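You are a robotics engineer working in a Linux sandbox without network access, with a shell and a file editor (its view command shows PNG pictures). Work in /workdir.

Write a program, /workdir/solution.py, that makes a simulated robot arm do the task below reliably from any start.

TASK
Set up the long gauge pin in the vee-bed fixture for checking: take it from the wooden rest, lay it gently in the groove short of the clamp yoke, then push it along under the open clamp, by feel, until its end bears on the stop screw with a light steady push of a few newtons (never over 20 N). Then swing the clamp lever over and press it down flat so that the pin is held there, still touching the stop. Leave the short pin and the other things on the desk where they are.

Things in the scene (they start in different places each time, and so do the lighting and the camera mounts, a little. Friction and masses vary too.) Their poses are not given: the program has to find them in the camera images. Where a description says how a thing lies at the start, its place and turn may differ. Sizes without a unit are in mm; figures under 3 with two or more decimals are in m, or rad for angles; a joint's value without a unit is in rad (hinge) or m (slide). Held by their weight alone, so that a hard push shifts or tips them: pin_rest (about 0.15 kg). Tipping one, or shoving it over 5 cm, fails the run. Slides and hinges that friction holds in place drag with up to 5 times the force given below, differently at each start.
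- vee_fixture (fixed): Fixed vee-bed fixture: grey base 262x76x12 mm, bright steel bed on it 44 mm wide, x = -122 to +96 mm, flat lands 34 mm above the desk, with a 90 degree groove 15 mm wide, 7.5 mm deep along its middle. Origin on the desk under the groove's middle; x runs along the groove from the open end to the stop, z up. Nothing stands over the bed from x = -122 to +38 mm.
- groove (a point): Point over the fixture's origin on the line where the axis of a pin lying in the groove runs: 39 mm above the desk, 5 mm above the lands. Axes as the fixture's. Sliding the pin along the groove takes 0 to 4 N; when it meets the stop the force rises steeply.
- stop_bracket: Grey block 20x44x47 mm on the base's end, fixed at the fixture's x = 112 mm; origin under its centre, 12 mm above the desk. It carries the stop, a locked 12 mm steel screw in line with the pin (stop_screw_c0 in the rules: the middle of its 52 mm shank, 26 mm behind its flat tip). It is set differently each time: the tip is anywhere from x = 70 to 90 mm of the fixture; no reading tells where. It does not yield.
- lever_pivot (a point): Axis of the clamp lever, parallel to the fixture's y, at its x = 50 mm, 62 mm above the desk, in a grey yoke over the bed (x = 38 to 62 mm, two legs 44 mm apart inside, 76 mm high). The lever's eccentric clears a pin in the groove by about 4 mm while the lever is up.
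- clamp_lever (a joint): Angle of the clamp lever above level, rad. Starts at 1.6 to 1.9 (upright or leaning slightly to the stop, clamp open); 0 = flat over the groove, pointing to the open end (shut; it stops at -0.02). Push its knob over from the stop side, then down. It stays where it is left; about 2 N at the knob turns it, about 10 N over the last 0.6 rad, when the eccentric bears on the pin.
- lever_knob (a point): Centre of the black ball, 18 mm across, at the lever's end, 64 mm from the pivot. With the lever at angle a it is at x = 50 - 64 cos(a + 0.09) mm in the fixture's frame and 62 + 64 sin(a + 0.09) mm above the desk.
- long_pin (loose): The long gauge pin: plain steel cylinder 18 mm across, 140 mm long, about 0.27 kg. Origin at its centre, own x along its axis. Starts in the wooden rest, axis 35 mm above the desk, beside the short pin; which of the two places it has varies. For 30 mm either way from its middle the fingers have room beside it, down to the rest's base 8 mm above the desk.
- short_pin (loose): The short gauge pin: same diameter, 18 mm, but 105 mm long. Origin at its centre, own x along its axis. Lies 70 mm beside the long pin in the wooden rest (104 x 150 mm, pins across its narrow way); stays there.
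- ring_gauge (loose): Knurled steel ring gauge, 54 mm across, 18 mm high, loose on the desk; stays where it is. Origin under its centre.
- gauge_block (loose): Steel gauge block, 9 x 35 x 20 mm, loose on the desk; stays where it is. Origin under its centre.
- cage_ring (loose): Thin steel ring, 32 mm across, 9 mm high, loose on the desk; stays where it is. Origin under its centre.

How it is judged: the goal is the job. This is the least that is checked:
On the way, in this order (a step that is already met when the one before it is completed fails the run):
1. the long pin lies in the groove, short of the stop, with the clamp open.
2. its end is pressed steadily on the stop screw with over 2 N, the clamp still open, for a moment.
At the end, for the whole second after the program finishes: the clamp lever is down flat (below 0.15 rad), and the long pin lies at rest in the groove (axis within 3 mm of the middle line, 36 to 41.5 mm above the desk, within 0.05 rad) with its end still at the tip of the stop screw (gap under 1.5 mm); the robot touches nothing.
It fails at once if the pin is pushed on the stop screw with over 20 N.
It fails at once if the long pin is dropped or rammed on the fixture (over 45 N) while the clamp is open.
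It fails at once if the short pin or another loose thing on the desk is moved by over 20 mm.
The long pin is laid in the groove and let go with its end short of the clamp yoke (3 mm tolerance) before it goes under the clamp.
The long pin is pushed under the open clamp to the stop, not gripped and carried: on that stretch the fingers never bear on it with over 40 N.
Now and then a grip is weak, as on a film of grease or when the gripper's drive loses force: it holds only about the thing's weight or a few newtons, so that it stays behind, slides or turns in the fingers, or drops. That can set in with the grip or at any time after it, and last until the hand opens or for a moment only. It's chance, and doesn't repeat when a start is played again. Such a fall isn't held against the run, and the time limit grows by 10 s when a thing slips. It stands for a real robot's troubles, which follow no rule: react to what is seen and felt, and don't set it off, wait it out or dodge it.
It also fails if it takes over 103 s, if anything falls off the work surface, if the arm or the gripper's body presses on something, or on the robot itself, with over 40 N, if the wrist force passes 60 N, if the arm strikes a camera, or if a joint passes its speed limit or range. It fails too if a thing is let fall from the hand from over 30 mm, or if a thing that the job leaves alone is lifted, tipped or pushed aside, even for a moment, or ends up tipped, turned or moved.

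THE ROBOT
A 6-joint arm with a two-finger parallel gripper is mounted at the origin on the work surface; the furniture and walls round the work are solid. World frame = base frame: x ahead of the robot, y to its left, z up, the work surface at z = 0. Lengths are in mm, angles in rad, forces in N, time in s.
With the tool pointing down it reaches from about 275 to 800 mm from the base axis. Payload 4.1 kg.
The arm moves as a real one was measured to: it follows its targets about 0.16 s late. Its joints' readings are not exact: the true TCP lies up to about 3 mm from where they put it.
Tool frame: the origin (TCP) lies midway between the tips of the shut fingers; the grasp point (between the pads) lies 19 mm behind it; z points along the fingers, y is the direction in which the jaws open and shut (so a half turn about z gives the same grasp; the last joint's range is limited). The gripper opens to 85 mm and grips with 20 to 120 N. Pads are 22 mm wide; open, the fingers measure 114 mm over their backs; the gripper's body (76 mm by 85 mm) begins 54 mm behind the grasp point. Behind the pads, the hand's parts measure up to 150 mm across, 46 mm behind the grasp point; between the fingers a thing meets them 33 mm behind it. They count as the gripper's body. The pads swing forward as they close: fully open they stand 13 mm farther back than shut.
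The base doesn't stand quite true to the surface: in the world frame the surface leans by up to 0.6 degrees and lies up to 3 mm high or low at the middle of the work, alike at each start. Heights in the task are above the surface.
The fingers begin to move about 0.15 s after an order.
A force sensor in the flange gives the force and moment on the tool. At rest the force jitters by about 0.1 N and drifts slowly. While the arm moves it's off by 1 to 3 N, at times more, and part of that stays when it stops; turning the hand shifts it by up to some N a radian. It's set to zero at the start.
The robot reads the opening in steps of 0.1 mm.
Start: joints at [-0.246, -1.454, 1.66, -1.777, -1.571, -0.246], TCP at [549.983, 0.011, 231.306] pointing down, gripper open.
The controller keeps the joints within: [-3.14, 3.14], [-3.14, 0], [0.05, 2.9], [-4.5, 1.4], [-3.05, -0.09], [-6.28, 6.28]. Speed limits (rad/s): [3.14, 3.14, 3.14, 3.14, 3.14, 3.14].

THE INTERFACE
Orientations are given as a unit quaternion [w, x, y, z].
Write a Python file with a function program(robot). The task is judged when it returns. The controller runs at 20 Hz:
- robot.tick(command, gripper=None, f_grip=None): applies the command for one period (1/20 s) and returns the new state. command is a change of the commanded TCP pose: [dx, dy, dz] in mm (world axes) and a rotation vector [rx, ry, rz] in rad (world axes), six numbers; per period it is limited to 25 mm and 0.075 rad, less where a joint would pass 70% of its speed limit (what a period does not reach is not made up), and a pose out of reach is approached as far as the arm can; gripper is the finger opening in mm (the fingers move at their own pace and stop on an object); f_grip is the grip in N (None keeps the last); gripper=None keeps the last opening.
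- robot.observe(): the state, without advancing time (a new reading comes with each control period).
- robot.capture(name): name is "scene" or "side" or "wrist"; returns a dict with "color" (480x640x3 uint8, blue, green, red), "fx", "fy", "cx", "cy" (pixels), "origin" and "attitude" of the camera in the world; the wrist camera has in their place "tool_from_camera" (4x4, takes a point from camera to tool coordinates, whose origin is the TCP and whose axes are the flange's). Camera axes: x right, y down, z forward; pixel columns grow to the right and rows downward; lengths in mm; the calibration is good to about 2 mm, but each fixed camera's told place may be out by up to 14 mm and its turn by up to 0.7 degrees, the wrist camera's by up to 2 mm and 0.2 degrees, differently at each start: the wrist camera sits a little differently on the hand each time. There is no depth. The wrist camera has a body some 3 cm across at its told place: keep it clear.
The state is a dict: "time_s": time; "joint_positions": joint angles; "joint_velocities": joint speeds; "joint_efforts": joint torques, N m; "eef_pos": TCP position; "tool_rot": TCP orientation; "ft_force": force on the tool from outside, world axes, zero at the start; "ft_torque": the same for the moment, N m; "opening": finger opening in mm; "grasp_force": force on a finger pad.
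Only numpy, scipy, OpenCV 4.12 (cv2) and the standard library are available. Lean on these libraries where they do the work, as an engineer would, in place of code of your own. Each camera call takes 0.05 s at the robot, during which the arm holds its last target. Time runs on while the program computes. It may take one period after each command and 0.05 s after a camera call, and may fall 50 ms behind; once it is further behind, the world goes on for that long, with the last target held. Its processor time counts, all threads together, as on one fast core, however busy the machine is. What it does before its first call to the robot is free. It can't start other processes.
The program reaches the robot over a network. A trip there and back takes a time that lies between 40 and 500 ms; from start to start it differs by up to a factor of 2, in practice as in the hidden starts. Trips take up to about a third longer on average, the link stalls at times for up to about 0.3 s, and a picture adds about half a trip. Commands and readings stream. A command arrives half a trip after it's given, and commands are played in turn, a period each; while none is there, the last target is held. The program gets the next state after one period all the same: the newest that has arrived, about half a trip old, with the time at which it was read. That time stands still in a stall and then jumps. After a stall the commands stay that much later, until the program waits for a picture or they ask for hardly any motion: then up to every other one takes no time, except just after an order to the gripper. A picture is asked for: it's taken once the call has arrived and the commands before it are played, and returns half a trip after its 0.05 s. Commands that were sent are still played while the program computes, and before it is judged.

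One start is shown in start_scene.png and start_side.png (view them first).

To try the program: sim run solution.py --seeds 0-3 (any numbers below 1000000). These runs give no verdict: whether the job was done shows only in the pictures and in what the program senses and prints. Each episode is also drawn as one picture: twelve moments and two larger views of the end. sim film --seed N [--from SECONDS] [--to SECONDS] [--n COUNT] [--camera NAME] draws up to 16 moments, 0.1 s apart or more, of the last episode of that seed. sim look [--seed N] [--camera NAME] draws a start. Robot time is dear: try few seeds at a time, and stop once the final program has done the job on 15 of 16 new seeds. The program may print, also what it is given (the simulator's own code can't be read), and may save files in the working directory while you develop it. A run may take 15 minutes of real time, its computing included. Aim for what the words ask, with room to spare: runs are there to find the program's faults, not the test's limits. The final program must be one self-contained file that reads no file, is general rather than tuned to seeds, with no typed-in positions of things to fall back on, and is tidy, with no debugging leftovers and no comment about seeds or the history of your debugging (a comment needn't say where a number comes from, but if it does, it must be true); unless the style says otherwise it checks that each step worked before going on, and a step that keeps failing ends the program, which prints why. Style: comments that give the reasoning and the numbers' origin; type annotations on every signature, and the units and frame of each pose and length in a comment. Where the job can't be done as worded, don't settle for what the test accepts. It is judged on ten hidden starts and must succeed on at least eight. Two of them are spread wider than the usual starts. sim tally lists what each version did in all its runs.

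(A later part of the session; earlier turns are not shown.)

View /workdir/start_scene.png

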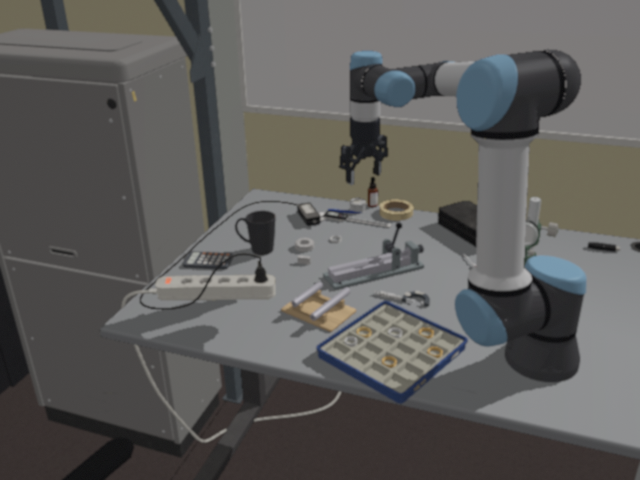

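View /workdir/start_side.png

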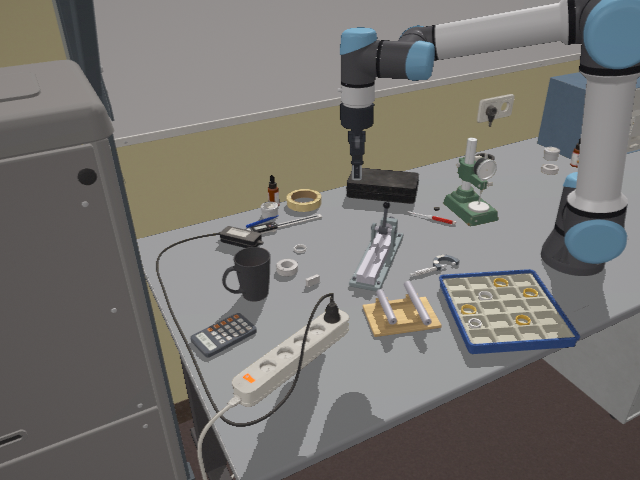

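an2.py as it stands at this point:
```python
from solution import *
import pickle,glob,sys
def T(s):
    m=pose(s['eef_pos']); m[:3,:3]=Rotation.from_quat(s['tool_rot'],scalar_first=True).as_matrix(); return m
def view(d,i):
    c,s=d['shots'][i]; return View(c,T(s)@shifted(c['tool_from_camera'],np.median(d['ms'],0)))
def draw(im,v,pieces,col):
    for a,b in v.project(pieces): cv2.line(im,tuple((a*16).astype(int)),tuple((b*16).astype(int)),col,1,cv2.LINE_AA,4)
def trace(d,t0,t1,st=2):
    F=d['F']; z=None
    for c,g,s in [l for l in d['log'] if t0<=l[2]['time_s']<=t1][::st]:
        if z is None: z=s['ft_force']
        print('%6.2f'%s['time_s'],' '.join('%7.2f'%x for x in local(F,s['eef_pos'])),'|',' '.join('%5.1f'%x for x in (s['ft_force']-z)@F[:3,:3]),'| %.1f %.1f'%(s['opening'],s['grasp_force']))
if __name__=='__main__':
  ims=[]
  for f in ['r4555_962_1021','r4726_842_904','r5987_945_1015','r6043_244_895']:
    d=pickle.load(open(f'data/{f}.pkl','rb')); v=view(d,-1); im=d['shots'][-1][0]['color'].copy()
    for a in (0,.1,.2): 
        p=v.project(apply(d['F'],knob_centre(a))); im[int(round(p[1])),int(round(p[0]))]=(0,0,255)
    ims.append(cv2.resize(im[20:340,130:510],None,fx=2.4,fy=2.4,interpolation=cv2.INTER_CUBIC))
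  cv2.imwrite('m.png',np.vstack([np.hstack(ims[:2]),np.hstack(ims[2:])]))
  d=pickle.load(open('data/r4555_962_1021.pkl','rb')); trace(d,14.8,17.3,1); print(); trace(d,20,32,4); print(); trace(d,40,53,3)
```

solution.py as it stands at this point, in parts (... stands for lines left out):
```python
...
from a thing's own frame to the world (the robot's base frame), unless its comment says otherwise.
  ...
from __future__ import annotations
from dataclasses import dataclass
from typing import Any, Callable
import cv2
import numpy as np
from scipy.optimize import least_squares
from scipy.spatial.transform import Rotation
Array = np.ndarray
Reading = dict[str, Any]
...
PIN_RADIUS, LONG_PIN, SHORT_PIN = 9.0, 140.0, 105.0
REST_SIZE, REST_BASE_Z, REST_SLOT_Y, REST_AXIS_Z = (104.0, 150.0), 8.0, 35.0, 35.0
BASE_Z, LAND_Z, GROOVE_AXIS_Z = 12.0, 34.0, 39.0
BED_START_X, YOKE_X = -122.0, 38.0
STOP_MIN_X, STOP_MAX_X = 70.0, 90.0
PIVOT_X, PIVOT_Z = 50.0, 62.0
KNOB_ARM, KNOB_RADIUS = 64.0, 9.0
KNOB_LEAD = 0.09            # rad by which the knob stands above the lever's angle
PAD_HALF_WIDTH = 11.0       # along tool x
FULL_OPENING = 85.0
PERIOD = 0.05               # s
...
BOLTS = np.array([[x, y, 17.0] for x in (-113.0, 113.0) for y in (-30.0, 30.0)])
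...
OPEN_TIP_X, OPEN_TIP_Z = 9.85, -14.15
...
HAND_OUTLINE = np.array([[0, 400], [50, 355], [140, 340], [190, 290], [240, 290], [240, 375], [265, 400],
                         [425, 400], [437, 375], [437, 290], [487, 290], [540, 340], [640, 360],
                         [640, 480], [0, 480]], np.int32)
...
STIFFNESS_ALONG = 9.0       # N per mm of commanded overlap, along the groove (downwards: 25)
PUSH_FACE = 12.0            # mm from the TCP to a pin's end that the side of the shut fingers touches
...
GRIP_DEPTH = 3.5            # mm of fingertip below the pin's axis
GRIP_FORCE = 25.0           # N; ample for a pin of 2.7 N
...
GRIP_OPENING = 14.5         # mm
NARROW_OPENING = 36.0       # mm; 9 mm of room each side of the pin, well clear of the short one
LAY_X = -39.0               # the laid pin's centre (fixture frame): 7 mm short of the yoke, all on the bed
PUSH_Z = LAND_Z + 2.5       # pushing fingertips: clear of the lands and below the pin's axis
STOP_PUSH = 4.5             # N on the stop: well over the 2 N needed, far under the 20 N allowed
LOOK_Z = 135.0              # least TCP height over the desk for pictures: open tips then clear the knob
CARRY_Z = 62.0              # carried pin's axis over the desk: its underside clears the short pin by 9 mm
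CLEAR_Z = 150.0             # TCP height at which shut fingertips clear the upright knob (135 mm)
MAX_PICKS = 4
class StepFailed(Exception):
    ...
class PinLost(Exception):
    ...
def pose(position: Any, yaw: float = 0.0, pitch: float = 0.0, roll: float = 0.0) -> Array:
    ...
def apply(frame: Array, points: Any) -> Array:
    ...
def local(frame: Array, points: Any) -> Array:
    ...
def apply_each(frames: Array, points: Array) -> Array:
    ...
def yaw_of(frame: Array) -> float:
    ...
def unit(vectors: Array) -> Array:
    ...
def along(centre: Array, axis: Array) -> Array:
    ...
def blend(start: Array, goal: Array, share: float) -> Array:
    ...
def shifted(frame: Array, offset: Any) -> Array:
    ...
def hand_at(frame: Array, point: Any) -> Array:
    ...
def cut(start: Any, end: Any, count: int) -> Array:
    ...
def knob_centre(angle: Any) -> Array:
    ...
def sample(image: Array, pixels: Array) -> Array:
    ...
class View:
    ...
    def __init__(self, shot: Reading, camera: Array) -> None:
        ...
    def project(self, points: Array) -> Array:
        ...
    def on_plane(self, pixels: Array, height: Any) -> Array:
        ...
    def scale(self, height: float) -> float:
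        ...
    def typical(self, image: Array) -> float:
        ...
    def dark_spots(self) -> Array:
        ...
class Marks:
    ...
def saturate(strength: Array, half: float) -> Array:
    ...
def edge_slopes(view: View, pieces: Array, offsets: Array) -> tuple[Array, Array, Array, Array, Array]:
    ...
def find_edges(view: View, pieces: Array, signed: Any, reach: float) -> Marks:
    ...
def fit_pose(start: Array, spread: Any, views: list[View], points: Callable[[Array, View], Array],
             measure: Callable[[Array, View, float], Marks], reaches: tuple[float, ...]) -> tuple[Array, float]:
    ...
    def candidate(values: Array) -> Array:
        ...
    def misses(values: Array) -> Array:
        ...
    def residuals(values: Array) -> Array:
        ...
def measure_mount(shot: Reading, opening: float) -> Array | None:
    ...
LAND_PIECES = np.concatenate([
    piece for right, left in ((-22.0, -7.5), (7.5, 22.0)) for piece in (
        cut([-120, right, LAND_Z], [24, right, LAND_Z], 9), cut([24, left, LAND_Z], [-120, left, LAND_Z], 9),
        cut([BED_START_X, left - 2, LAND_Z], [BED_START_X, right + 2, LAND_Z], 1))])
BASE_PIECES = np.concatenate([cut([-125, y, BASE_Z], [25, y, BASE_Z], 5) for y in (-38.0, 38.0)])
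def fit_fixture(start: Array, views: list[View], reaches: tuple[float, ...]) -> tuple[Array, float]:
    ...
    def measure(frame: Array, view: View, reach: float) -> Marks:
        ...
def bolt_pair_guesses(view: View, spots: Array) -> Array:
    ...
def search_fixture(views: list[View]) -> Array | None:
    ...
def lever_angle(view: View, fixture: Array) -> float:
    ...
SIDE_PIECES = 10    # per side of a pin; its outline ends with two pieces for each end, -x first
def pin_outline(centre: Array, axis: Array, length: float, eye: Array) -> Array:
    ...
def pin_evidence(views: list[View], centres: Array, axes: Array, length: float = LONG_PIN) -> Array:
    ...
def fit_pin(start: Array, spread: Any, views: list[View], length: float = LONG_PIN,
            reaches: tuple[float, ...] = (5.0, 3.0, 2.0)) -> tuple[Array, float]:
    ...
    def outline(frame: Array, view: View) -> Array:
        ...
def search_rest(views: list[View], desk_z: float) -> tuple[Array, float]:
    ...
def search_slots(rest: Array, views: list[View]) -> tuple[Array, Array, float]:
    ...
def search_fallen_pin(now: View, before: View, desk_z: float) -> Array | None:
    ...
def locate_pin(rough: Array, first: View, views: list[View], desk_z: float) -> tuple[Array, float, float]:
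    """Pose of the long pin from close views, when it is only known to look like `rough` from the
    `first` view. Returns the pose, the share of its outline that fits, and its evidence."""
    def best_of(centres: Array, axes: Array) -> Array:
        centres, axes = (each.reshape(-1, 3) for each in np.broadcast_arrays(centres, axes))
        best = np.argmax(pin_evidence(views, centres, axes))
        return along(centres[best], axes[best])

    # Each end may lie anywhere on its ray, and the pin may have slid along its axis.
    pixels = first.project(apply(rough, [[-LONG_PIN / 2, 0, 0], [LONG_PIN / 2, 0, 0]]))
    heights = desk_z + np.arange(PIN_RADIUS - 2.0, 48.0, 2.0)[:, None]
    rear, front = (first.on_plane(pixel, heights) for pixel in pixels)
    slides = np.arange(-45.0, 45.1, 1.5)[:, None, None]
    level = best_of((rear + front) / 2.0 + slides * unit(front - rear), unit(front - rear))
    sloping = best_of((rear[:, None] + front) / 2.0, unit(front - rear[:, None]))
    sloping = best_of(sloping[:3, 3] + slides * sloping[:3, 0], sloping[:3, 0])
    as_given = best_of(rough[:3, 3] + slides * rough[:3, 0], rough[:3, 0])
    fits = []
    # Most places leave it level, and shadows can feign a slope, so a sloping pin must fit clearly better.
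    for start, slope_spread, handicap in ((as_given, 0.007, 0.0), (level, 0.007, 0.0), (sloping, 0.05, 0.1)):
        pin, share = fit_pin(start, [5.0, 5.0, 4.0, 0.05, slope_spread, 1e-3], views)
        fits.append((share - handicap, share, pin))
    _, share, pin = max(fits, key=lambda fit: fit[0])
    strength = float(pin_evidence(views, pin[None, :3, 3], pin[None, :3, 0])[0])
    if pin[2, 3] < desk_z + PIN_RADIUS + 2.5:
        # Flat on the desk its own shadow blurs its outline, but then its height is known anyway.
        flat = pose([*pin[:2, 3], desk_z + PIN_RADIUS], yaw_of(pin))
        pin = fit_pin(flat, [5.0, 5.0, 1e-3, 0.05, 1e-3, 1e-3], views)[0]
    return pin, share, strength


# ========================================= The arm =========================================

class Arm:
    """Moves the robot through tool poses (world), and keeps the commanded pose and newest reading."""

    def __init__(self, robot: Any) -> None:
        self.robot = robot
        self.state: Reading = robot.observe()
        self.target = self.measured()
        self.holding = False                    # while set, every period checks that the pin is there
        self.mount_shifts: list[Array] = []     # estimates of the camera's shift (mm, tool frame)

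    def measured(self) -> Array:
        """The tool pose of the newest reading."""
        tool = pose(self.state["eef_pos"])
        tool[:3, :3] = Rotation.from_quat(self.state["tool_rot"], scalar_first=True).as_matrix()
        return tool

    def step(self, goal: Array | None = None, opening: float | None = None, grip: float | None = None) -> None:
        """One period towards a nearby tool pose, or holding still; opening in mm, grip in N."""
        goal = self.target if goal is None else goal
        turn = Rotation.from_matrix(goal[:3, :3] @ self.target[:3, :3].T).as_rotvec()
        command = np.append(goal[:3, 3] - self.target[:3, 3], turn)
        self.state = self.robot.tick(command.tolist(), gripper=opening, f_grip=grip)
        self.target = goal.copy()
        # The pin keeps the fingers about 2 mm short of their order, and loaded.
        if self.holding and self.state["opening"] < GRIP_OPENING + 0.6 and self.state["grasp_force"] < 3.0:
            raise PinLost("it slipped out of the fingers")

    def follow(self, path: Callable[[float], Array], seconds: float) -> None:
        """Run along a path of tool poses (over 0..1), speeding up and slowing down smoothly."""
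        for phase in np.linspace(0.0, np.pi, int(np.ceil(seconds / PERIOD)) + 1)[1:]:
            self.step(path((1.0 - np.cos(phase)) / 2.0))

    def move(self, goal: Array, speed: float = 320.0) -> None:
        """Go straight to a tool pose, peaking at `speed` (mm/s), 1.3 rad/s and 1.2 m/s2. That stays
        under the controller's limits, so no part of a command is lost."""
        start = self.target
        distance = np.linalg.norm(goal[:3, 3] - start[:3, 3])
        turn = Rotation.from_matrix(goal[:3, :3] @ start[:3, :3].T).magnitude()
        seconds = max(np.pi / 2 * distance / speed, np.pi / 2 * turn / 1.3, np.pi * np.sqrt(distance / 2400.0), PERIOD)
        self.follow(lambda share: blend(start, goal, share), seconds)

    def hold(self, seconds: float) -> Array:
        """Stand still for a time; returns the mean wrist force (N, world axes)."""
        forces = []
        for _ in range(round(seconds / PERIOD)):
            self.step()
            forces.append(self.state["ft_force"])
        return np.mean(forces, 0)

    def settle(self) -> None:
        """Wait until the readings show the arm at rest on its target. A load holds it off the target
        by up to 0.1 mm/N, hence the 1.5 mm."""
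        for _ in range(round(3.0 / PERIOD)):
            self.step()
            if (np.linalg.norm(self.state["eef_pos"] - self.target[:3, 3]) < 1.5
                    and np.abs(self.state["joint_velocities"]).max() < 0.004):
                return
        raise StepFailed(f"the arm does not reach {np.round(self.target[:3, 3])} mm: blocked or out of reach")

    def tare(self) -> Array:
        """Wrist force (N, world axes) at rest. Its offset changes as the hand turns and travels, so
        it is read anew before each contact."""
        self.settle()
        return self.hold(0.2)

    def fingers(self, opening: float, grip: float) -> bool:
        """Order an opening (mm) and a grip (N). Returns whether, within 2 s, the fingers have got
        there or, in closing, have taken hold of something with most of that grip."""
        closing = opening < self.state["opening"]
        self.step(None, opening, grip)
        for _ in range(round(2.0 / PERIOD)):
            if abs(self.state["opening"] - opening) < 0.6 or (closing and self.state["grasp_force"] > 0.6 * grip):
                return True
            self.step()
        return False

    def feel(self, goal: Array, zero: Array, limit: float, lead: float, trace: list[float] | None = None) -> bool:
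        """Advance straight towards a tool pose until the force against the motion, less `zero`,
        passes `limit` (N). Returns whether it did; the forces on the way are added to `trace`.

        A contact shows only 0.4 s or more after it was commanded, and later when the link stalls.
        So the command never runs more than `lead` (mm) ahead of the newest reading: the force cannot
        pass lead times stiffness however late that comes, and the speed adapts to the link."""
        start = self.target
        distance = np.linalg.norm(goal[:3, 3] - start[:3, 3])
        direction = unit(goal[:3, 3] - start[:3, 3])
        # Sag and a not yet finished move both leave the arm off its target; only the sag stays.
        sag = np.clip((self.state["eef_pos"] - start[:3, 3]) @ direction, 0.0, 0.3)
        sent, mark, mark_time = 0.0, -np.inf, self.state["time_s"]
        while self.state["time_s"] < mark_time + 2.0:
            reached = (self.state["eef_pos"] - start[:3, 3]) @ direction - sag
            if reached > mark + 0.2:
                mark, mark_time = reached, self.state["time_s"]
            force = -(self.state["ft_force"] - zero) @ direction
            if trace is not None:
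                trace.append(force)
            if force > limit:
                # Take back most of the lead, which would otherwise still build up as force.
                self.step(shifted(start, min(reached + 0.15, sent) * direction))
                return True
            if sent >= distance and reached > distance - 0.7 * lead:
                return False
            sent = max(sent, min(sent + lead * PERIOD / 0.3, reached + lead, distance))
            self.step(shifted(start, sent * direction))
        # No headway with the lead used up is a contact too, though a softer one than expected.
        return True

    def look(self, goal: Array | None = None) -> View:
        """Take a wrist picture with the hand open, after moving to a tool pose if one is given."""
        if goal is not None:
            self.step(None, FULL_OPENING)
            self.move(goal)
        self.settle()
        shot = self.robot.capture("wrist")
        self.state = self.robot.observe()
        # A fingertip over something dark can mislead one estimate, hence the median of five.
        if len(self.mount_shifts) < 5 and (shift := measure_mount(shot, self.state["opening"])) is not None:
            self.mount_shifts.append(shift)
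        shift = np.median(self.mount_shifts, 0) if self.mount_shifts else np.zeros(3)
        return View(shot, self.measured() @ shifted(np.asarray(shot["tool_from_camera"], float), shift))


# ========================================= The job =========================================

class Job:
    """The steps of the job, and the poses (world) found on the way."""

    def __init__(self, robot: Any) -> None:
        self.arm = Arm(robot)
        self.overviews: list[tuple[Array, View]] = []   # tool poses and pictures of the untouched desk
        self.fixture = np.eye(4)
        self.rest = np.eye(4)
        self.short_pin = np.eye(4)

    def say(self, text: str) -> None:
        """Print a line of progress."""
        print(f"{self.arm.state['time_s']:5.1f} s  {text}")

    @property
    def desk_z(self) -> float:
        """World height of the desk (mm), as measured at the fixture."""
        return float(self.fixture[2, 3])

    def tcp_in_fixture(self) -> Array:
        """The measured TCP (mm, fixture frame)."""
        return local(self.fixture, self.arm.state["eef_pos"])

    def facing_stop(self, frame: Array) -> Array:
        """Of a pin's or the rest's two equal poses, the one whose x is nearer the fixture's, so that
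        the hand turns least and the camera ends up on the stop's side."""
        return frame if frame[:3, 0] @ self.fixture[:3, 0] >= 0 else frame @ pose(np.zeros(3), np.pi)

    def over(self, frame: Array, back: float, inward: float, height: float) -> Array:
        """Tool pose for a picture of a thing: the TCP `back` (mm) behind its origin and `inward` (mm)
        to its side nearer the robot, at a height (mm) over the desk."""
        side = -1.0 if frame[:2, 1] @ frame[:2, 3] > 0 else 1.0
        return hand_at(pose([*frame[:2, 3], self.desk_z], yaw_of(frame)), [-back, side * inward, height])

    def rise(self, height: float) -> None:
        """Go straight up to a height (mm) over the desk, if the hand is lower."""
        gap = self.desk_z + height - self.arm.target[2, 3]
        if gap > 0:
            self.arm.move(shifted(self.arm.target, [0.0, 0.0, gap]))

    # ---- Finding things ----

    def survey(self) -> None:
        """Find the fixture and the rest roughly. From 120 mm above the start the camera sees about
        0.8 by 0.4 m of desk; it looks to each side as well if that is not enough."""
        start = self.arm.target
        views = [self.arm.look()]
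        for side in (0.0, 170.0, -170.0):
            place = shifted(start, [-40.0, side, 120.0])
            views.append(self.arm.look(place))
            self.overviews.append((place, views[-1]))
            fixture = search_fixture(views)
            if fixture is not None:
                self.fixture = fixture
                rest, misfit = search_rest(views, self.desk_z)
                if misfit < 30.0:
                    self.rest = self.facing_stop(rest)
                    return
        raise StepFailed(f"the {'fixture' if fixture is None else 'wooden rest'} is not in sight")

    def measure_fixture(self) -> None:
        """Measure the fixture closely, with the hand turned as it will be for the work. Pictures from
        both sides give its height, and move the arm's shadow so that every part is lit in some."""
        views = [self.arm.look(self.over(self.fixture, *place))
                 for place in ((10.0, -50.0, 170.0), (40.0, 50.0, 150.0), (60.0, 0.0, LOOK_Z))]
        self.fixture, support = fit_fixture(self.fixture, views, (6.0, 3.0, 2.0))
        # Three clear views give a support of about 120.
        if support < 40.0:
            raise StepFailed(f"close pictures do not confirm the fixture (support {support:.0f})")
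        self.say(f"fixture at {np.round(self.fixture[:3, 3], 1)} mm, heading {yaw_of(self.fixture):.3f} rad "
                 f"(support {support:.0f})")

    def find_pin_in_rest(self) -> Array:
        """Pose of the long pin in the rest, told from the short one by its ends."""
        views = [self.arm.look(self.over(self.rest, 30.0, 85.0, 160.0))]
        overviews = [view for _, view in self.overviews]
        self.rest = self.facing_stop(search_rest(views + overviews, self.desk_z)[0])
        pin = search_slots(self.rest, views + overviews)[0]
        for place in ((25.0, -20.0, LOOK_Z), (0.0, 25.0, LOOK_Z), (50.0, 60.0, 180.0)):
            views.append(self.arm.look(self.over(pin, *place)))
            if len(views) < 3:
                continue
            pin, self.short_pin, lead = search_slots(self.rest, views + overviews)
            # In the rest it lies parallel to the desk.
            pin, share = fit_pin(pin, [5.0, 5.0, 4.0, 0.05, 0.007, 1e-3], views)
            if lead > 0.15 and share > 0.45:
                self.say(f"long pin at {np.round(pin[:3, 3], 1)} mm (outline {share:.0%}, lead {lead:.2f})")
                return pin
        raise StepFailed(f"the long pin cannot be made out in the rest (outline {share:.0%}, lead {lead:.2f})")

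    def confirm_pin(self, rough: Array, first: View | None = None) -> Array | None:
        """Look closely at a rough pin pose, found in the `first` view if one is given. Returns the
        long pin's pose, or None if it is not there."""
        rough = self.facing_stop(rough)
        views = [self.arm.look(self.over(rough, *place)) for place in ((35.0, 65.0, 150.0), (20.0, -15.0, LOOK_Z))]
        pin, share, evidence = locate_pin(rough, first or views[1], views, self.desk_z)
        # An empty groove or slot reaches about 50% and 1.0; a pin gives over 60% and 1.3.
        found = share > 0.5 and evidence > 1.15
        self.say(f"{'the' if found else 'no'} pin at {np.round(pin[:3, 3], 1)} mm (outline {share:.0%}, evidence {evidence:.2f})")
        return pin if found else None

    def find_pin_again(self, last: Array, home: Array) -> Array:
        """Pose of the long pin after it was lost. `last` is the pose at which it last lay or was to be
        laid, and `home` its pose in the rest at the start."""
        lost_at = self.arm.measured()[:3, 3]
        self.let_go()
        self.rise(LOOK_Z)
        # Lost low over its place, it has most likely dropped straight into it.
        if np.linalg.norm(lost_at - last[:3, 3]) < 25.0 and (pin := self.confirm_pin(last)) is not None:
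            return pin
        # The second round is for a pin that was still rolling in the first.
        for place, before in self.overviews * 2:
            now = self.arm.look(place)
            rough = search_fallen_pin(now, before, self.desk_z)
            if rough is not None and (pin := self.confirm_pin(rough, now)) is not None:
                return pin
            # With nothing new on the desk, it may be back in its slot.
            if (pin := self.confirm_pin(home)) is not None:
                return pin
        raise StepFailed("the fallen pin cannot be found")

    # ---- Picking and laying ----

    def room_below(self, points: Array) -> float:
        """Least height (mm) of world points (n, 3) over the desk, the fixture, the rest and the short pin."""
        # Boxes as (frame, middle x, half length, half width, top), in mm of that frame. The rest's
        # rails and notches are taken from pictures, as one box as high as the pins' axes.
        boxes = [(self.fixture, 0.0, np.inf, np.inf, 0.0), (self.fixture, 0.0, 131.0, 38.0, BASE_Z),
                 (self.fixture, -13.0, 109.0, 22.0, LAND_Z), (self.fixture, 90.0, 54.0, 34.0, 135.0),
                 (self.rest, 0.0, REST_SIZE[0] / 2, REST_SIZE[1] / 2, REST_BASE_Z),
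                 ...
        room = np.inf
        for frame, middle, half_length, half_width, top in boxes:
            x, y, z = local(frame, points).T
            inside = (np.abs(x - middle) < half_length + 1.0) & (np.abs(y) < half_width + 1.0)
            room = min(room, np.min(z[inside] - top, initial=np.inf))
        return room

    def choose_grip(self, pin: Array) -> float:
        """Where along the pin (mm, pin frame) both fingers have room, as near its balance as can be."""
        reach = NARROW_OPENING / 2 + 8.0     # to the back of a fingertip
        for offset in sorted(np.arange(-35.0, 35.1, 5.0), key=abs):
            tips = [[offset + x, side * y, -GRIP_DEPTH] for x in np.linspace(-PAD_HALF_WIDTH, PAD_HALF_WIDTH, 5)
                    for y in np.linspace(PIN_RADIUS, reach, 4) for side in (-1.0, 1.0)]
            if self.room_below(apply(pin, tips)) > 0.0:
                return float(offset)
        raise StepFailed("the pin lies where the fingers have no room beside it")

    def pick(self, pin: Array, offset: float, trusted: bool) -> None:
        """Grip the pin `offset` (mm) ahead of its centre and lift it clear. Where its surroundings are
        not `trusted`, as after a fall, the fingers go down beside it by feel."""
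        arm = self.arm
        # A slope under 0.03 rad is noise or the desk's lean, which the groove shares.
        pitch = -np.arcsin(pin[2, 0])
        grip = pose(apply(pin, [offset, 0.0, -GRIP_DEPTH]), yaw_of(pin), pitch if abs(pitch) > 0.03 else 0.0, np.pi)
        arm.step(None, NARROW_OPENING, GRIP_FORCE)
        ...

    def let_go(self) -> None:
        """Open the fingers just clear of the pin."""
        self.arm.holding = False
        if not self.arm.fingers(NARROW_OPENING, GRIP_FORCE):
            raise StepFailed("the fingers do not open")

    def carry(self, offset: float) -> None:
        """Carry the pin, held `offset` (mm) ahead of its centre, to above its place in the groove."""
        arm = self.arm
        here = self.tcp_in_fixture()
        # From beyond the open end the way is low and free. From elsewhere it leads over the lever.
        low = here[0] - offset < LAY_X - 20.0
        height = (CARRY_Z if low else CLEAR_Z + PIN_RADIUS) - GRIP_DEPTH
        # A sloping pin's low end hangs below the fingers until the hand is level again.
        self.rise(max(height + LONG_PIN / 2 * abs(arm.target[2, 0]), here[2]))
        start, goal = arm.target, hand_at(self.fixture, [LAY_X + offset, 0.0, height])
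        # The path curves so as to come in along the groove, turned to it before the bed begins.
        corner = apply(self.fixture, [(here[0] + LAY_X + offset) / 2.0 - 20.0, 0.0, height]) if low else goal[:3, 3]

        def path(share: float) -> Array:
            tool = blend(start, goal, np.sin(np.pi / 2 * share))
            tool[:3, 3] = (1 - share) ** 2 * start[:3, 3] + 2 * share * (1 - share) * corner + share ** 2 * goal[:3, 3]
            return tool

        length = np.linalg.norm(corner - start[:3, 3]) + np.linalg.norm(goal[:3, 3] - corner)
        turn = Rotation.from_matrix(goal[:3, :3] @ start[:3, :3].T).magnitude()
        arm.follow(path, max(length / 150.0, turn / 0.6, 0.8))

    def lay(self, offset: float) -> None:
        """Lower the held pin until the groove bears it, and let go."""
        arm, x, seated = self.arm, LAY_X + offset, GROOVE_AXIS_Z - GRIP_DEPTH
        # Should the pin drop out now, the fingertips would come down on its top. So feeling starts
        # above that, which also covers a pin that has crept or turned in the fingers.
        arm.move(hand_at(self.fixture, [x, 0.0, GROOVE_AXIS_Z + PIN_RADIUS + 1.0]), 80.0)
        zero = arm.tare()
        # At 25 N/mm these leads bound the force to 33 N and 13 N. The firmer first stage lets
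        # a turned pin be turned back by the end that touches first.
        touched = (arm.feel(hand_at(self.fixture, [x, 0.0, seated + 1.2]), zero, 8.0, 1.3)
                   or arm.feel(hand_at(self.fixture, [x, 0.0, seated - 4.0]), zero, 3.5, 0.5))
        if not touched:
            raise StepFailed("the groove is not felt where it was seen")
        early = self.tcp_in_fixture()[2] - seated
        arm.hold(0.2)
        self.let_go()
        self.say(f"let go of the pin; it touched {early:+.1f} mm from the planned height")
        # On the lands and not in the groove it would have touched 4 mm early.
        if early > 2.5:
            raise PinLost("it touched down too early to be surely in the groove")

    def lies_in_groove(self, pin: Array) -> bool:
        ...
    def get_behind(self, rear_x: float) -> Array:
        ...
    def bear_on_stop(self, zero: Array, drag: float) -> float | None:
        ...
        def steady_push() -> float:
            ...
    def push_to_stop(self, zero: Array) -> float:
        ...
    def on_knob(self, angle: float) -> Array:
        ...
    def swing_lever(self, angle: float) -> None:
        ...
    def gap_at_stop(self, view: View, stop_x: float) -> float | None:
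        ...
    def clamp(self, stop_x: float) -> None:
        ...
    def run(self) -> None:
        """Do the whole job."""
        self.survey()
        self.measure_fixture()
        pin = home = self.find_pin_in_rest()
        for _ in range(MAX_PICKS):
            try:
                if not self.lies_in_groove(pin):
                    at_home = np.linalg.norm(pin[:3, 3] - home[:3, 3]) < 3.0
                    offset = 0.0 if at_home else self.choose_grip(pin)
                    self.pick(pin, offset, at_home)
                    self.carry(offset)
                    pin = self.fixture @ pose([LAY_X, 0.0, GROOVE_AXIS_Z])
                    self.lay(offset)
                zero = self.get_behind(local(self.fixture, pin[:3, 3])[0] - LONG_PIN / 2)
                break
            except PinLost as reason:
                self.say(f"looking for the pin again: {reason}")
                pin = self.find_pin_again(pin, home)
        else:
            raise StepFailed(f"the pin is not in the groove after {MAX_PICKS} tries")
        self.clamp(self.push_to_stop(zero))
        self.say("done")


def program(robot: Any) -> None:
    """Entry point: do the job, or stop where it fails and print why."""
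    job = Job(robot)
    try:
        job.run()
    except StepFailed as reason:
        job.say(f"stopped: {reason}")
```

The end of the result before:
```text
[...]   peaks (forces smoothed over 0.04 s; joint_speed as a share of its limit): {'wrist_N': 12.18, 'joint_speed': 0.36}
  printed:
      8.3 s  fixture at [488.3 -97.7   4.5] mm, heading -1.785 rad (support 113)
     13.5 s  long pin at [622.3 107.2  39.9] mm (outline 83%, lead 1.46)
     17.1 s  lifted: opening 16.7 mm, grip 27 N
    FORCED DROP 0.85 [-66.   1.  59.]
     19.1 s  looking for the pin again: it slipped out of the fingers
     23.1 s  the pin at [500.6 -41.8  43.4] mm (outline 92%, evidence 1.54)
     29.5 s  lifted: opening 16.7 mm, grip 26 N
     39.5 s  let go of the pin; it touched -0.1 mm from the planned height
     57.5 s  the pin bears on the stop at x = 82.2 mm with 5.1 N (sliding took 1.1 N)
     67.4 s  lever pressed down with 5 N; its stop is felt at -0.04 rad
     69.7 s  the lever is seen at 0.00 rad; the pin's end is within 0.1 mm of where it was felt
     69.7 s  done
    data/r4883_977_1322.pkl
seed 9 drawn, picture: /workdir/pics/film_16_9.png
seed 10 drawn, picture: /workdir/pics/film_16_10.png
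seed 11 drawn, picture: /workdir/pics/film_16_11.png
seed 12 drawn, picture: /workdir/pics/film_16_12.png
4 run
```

```bash
cd /workdir; cat ed.py - > ed2.py <<'E'
between("        lost_at = self.arm.measured()","    # ---- Picking and laying",'''        lost_at = self.arm.measured()[:3, 3]
        x, y, _ = local(self.fixture, lost_at)
        self.let_go()
        self.rise(LOOK_Z)
        # Lost low over its place or over the bed, it has most likely dropped straight into the notch.
        near = np.linalg.norm(lost_at - last[:3, 3]) < 25.0
        if near or (abs(y) < 8.0 and x > BED_START_X - 10.0):
            guess = last if near else self.fixture @ pose([(BED_START_X + LAY_X) / 2, 0.0, GROOVE_AXIS_Z])
            if (pin := self.confirm_pin(guess)) is not None:
                return pin
        # The second round is for a pin that was still rolling in the first.
        for place, before in self.overviews * 2:
            now = self.arm.look(place)
            rough = search_fallen_pin(now, before, self.desk_z)
            if rough is not None and (pin := self.confirm_pin(rough, now)) is not None:
                return pin
            if near and self.lies_in_groove(last):
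                # Steel on steel hardly shows in deep shade.
                self.say("it is nowhere else, so it is taken to be in the groove; the push will tell")
                return last
            # With nothing new on the desk, it may be back in its slot.
            if (pin := self.confirm_pin(home)) is not None:
                return pin
        raise StepFailed("the fallen pin cannot be found")

''')
between("    def survey(","    def measure_fixture(",'''    def survey(self) -> None:
        """Find the fixture and the rest roughly. From 120 mm above the start the camera sees about
        0.8 by 0.4 m of desk; it looks round about as well if that is not enough."""
        start = self.arm.target
        views = [self.arm.look()]
        for ahead, left in ((-40.0, 0.0), (-120.0, 150.0), (40.0, 150.0), (40.0, -150.0), (-120.0, -150.0)):
            place = shifted(start, [ahead, left, 120.0])
            views.append(self.arm.look(place))
            self.overviews.append((place, views[-1]))
            fixture = search_fixture(views)
            if fixture is not None:
                self.fixture = fixture
                rest, misfit = search_rest(views, self.desk_z)
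                if misfit < 30.0:
                    self.rest = self.facing_stop(rest)
                    return
        raise StepFailed(f"the {'fixture' if fixture is None else 'wooden rest'} is not in sight")

''')
between("    def choose_grip(","    def pick(",'''    def choose_grip(self, pin: Array) -> float:
        """Where along the pin (mm, pin frame) the hand has room, as near its balance as can be."""
        # Points (mm, pin frame, for a grip at its centre) under the fingertips, which are 8 mm
        # thick, and under the hand's wide parts, 76 by 150 mm from 65 mm above the tips.
        tips = [[x, side * y, -GRIP_DEPTH] for x in np.linspace(-PAD_HALF_WIDTH, PAD_HALF_WIDTH, 5)
                for y in np.linspace(PIN_RADIUS, NARROW_OPENING / 2 + 8.0, 4) for side in (-1.0, 1.0)]
        body = [[x, y, 65.0 - GRIP_DEPTH] for x in (-38.0, 0.0, 38.0) for y in np.linspace(-75.0, 75.0, 7)]
        for offset in sorted(np.arange(-35.0, 35.1, 5.0), key=abs):
            if self.room_below(apply(pin, np.array(tips + body) + [offset, 0.0, 0.0])) > 0.0:
                return float(offset)
        raise StepFailed("the pin lies where the fingers have no room beside it")

''')
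open('solution.py','w').write(s)
E
python3 ed2.py; sed -i 's/    try: job.run()/    try:\n        job.run(); job.arm.look(job.overviews[0][0])/' devtail.py; (cat solution.py devtail.py drop.py; echo "SHARES=[0.03,0.18,0.33,0.08]") > dev.py; sim run dev.py --seeds 21-24
```

```text
seed 21: ran (74.03 s, 1.01 s of it while the program computed)
  peaks (forces smoothed over 0.04 s; joint_speed as a share of its limit): {'wrist_N': 11.64, 'joint_speed': 0.58}
  printed:
      7.4 s  fixture at [ 465.4 -103.7    4.5] mm, heading -1.369 rad (support 106)
     13.0 s  long pin at [414.6 310.1  38.2] mm (outline 73%, lead 1.00)
     16.8 s  lifted: opening 16.7 mm, grip 27 N
    FORCED DROP 0.03 [-404.   31.   58.]
     17.9 s  looking for the pin again: it slipped out of the fingers
     26.4 s  the pin at [412.  290.6  39.5] mm (outline 77%, evidence 1.51)
     32.8 s  lifted: opening 16.7 mm, grip 27 N
     42.3 s  let go of the pin; it touched -1.0 mm from the planned height
     58.0 s  the pin bears on the stop at x = 79.9 mm with 3.9 N (sliding took 1.3 N)
     67.9 s  lever pressed down with 4 N; its stop is felt at -0.04 rad
     70.1 s  the lever is seen at -0.01 rad; the pin's end is within 0.0 mm of where it was felt
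     70.1 s  done
    data/r4654_1037_1369.pkl
seed 22: ran (27.69 s, 0.9 s of it while the program computed)
  peaks (forces smoothed over 0.04 s; joint_speed as a share of its limit): {'wrist_N': 3.62, 'joint_speed': 0.48}
  printed:
      7.8 s  fixture at [ 440.3 -112.8    4.4] mm, heading -1.574 rad (support 113)
     12.9 s  long pin at [578.3 126.9  39.7] mm (outline 84%, lead 1.31)
     16.4 s  lifted: opening 16.7 mm, grip 27 N
    FORCED DROP 0.03 [-233.  126.   59.]
     17.5 s  looking for the pin again: it slipped out of the fingers
     26.0 s  the pin at [526.7 118.7  31.1] mm (outline 81%, evidence 1.61)
     26.0 s  stopped: the pin lies where the fingers have no room beside it
    data/r4402_1127_456.pkl
seed 23: ran (71.14 s, 1.32 s of it while the program computed)
  peaks (forces smoothed over 0.04 s; joint_speed as a share of its limit): {'wrist_N': 9.98, 'joint_speed': 0.47}
  printed:
      7.6 s  fixture at [527.8 -95.4   4.9] mm, heading -1.497 rad (support 104)
     12.5 s  long pin at [674.7 159.9  40.3] mm (outline 85%, lead 0.59)
     16.2 s  lifted: opening 16.7 mm, grip 27 N
    FORCED DROP 0.08 [-224.  130.   59.]
     17.4 s  looking for the pin again: it slipped out of the fingers
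     25.4 s  the pin at [650.1 128.8  32. ] mm (outline 79%, evidence 1.57)
     31.1 s  lifted: opening 16.7 mm, grip 27 N
     39.0 s  let go of the pin; it touched -0.2 mm from the planned height
     55.5 s  the pin bears on the stop at x = 81.5 mm with 4.9 N (sliding took 1.2 N)
     65.0 s  lever pressed down with 2 N; its stop is felt at -0.03 rad
     67.2 s  the lever is seen at -0.02 rad; the pin's end is within 1.0 mm of where it was felt
     67.2 s  done
    data/r5278_953_1319.pkl
seed 24: ran (73.47 s, 1.29 s of it while the program computed)
  peaks (forces smoothed over 0.04 s; joint_speed as a share of its limit): {'wrist_N': 14.7, 'joint_speed': 0.49}
  printed:
      7.4 s  fixture at [611.2 -22.9   4.8] mm, heading -1.571 rad (support 116)
     12.5 s  long pin at [465.7 243.5  38.8] mm (outline 84%, lead 1.06)
     16.0 s  lifted: opening 16.7 mm, grip 27 N
    FORCED DROP 0.18 [-222.  -87.   59.]
     17.4 s  looking for the pin again: it slipped out of the fingers
     26.2 s  the pin at [596.5 171.   13.8] mm (outline 75%, evidence 1.49)
     32.6 s  lifted: opening 16.7 mm, grip 26 N
     39.8 s  let go of the pin; it touched -0.2 mm from the planned height
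     57.2 s  the pin bears on the stop at x = 83.8 mm with 4.3 N (sliding took 1.2 N)
     67.3 s  lever pressed down with 7 N; its stop is felt at -0.04 rad
     69.4 s  the lever is seen at -0.03 rad; the pin's end is within 0.2 mm of where it was felt
     69.4 s  done
    data/r6111_229_1363.pkl
seed 21 drawn, picture: /workdir/pics/film_20_21.png
seed 22 drawn, picture: /workdir/pics/film_20_22.png
seed 23 drawn, picture: /workdir/pics/film_20_23.png
seed 24 drawn, picture: /workdir/pics/film_20_24.png
4 run
```

```bash
cd /workdir; python3 -c "
from an2 import *
L=lambda n:pickle.load(open(f'data/{n}.pkl','rb'))
rows=[]
for n in('r4654_1037_1369','r4402_1127_456','r5278_953_1319','r6111_229_1363'):
    d=L(n); S=[s[0]['color'] for s in d['shots']]; a,b=S[1].astype(float),S[-1].astype(float); df=np.clip(np.abs(a/np.median(a)-b/np.median(b))*600,0,255).astype('u1')
    rows.append(np.hstack([S[10],S[-1],df])[:400])
    fx=[(l[2]['time_s'],-(l[2]['ft_force']@d['F'][:3,0]),local(d['F'],l[2]['eef_pos'])) for l in d['log']]
    p=[f for t,f,q in fx if abs(q[2]-36.5)<.3 and -100<q[0]<-55]
    if p: print(n,'peak push over sliding',max(p)-np.median(p[:40]))
cv2.imwrite('m.png',np.vstack(rows))
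"
```

View /workdir/m.png

```text
r4654_1037_1369 peak push over sliding 8.660645404472069
r5278_953_1319 peak push over sliding 6.340371552442393
r6111_229_1363 peak push over sliding 6.011915931450735
```

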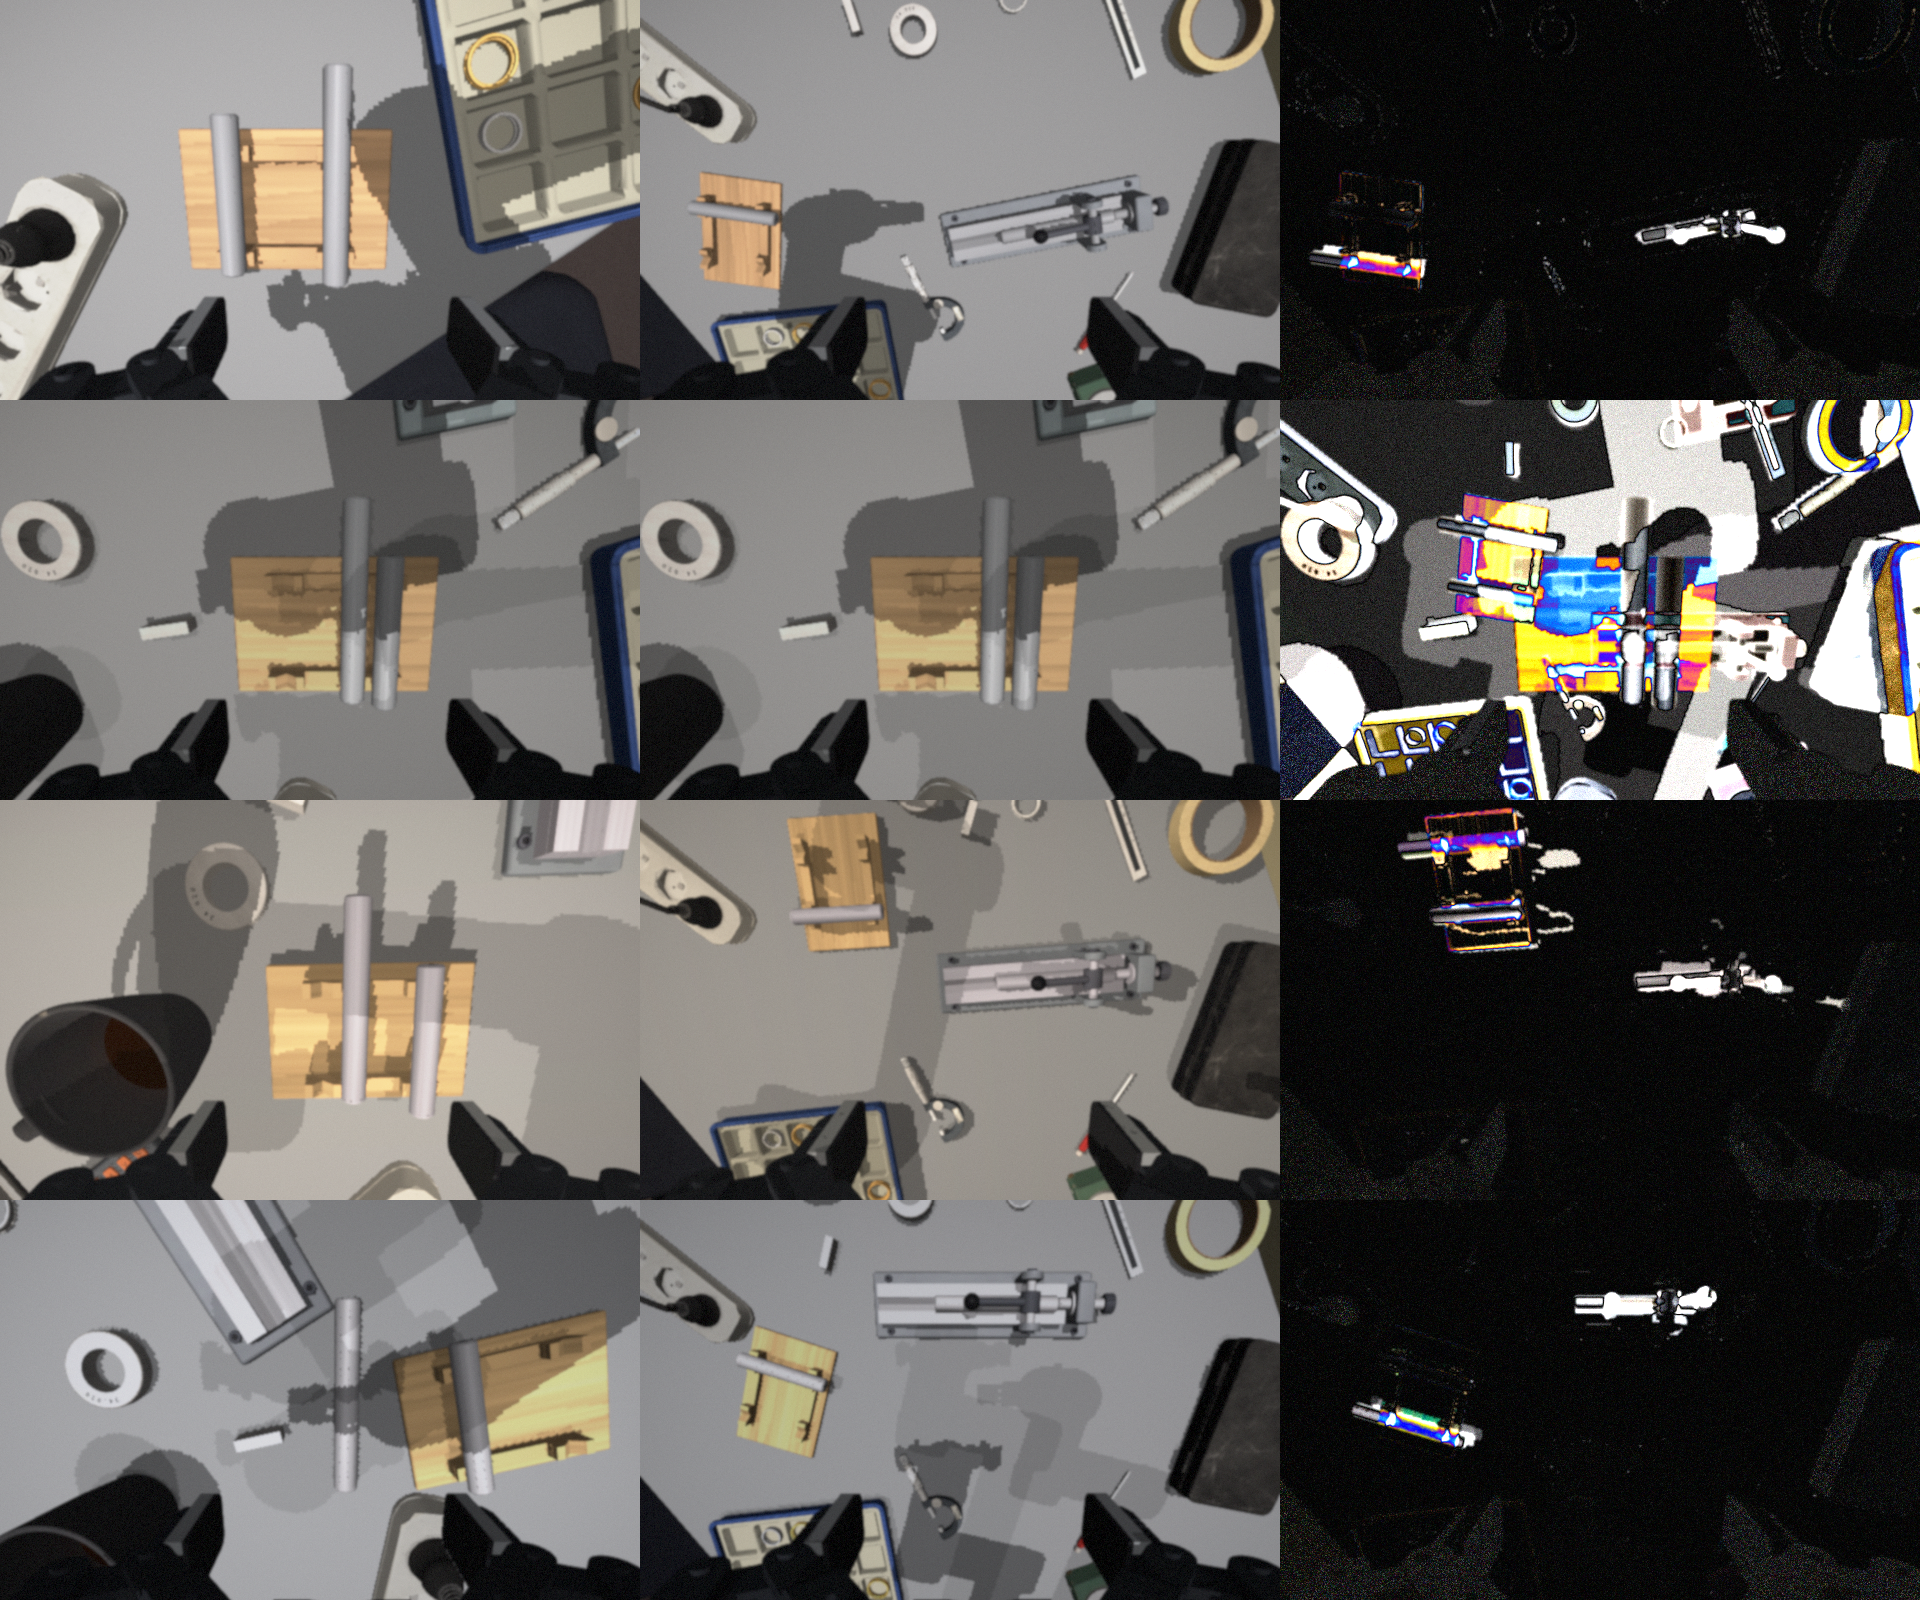

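```bash
cd /workdir; python3 -c "
from an2 import *
d=pickle.load(open('data/r5278_953_1319.pkl','rb'))
for i in (1,5,8,10,-1): print(i,np.round(search_rest([view(d,i)],d['F'][2,3])[0][:2,3],1))
trace(d,29,31.3,3)"
cat ed.py - > ed2.py <<'E'
rep("np.arange(-35.0, 35.1, 5.0), key=abs","np.arange(-55.0, 55.1, 5.0), key=abs")
rep('''    def carry(self, offset: float) -> None:
        """Carry the pin, held `offset` (mm) ahead of its centre, to above its place in the groove."""''','''    def carry(self, x: float) -> None:
        """Carry the pin until the TCP is above the groove at x (mm, fixture frame)."""''')
rep("low = here[0] - offset < LAY_X - 20.0","low = here[0] < x - 20.0")
rep("[LAY_X + offset, 0.0, height]","[x, 0.0, height]")
rep("(here[0] + LAY_X + offset) / 2.0","(here[0] + x) / 2.0")
rep('''    def lay(self, offset: float) -> None:
        """Lower the held pin until the groove bears it, and let go."""
        arm, x, seated = self.arm, LAY_X + offset, GROOVE_AXIS_Z - GRIP_DEPTH''','''    def lay(self, x: float) -> None:
        """Lower the pin, with the TCP at x (mm, fixture frame), until the groove bears it; let go."""
        arm, seated = self.arm, GROOVE_AXIS_Z - GRIP_DEPTH''')
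rep('''                    self.carry(offset)
                    pin = self.fixture @ pose([LAY_X, 0.0, GROOVE_AXIS_Z])
                    self.lay(offset)''','''                    # Held far forward, it is laid further back, so that the hand's body clears the lever.
                    x = min(LAY_X + offset, -10.0)
                    self.carry(x)
                    pin = self.fixture @ pose([x - offset, 0.0, GROOVE_AXIS_Z])
                    self.lay(x)''')
open('solution.py','w').write(s)
E
python3 ed2.py; (cat solution.py devtail.py drop.py; echo "SHARES=[0.03]") > dev.py; sim run dev.py --seeds 22
```

```text
1 [646.1 151.6]
5 [639.6 153. ]
8 [637.1 150.6]
10 [636.6 152.5]
-1 [637.1 150.7]
 29.00 -224.44  138.69   26.44 |   0.0   0.0   0.0 | 36.1 0.0
 29.15 -224.42  138.70   25.87 |   0.0   0.2   0.3 | 36.1 0.0
 29.30 -224.45  138.71   25.31 |   0.0   0.4   0.6 | 36.1 0.0
 29.45 -224.43  138.69   24.69 |  -0.0   0.3   0.3 | 36.1 0.0
 29.59 -224.44  138.71   24.21 |  -0.2   0.5   0.4 | 36.1 0.0
 29.75 -224.45  138.71   24.02 |   0.3   0.4   0.2 | 36.1 0.0
 29.90 -224.44  138.69   23.99 |   0.2   0.5   0.2 | 36.1 0.0
 30.05 -224.43  138.71   23.98 |  -0.0   0.6   0.3 | 36.1 0.0
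 30.19 -224.45  138.70   24.00 |   0.2   0.6   0.2 | 24.0 0.0
 30.35 -224.44  138.76   24.09 |   0.2   0.4   1.1 | 16.7 27.0
 30.50 -224.41  138.76   24.09 |  -0.0   0.1   1.5 | 16.7 27.0
 30.65 -224.44  138.59   24.38 |   0.3   0.1  -3.4 | 16.7 26.7
 30.80 -224.47  138.43   27.85 |   0.2  -0.2  -3.2 | 16.7 26.6
 30.95 -224.48  138.52   30.94 |  -0.2   0.2  -3.3 | 16.7 26.6
 31.10 -224.46  138.50   31.56 |  -0.0   0.0  -3.3 | 16.7 26.6
 31.25 -224.45  138.44   31.60 |  -0.2   0.5  -3.5 | 16.7 26.6
seed 22: ran (73.55 s, 0.87 s of it while the program computed)
  peaks (forces smoothed over 0.04 s; joint_speed as a share of its limit): {'wrist_N': 14.38, 'joint_speed': 0.48}
  printed:
      7.8 s  fixture at [ 440.3 -112.9    4.6] mm, heading -1.574 rad (support 113)
     12.8 s  long pin at [578.4 127.2  39.5] mm (outline 83%, lead 1.33)
     16.5 s  lifted: opening 16.7 mm, grip 27 N
    FORCED DROP 0.03 [-234.  126.   59.]
     17.6 s  looking for the pin again: it slipped out of the fingers
     26.1 s  the pin at [526.9 118.5  31.2] mm (outline 79%, evidence 1.60)
     32.2 s  lifted: opening 16.7 mm, grip 27 N
     40.1 s  let go of the pin; it touched -0.2 mm from the planned height
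     57.5 s  the pin bears on the stop at x = 74.3 mm with 3.8 N (sliding took 1.2 N)
     67.2 s  lever pressed down with 6 N; its stop is felt at -0.03 rad
     69.3 s  the lever is seen at 0.01 rad; the pin's end is within 1.5 mm of where it was felt
     69.3 s  done
    data/r4403_1129_1371.pkl
seed 22 drawn, picture: /workdir/pics/film_21_22.png
1 run
```

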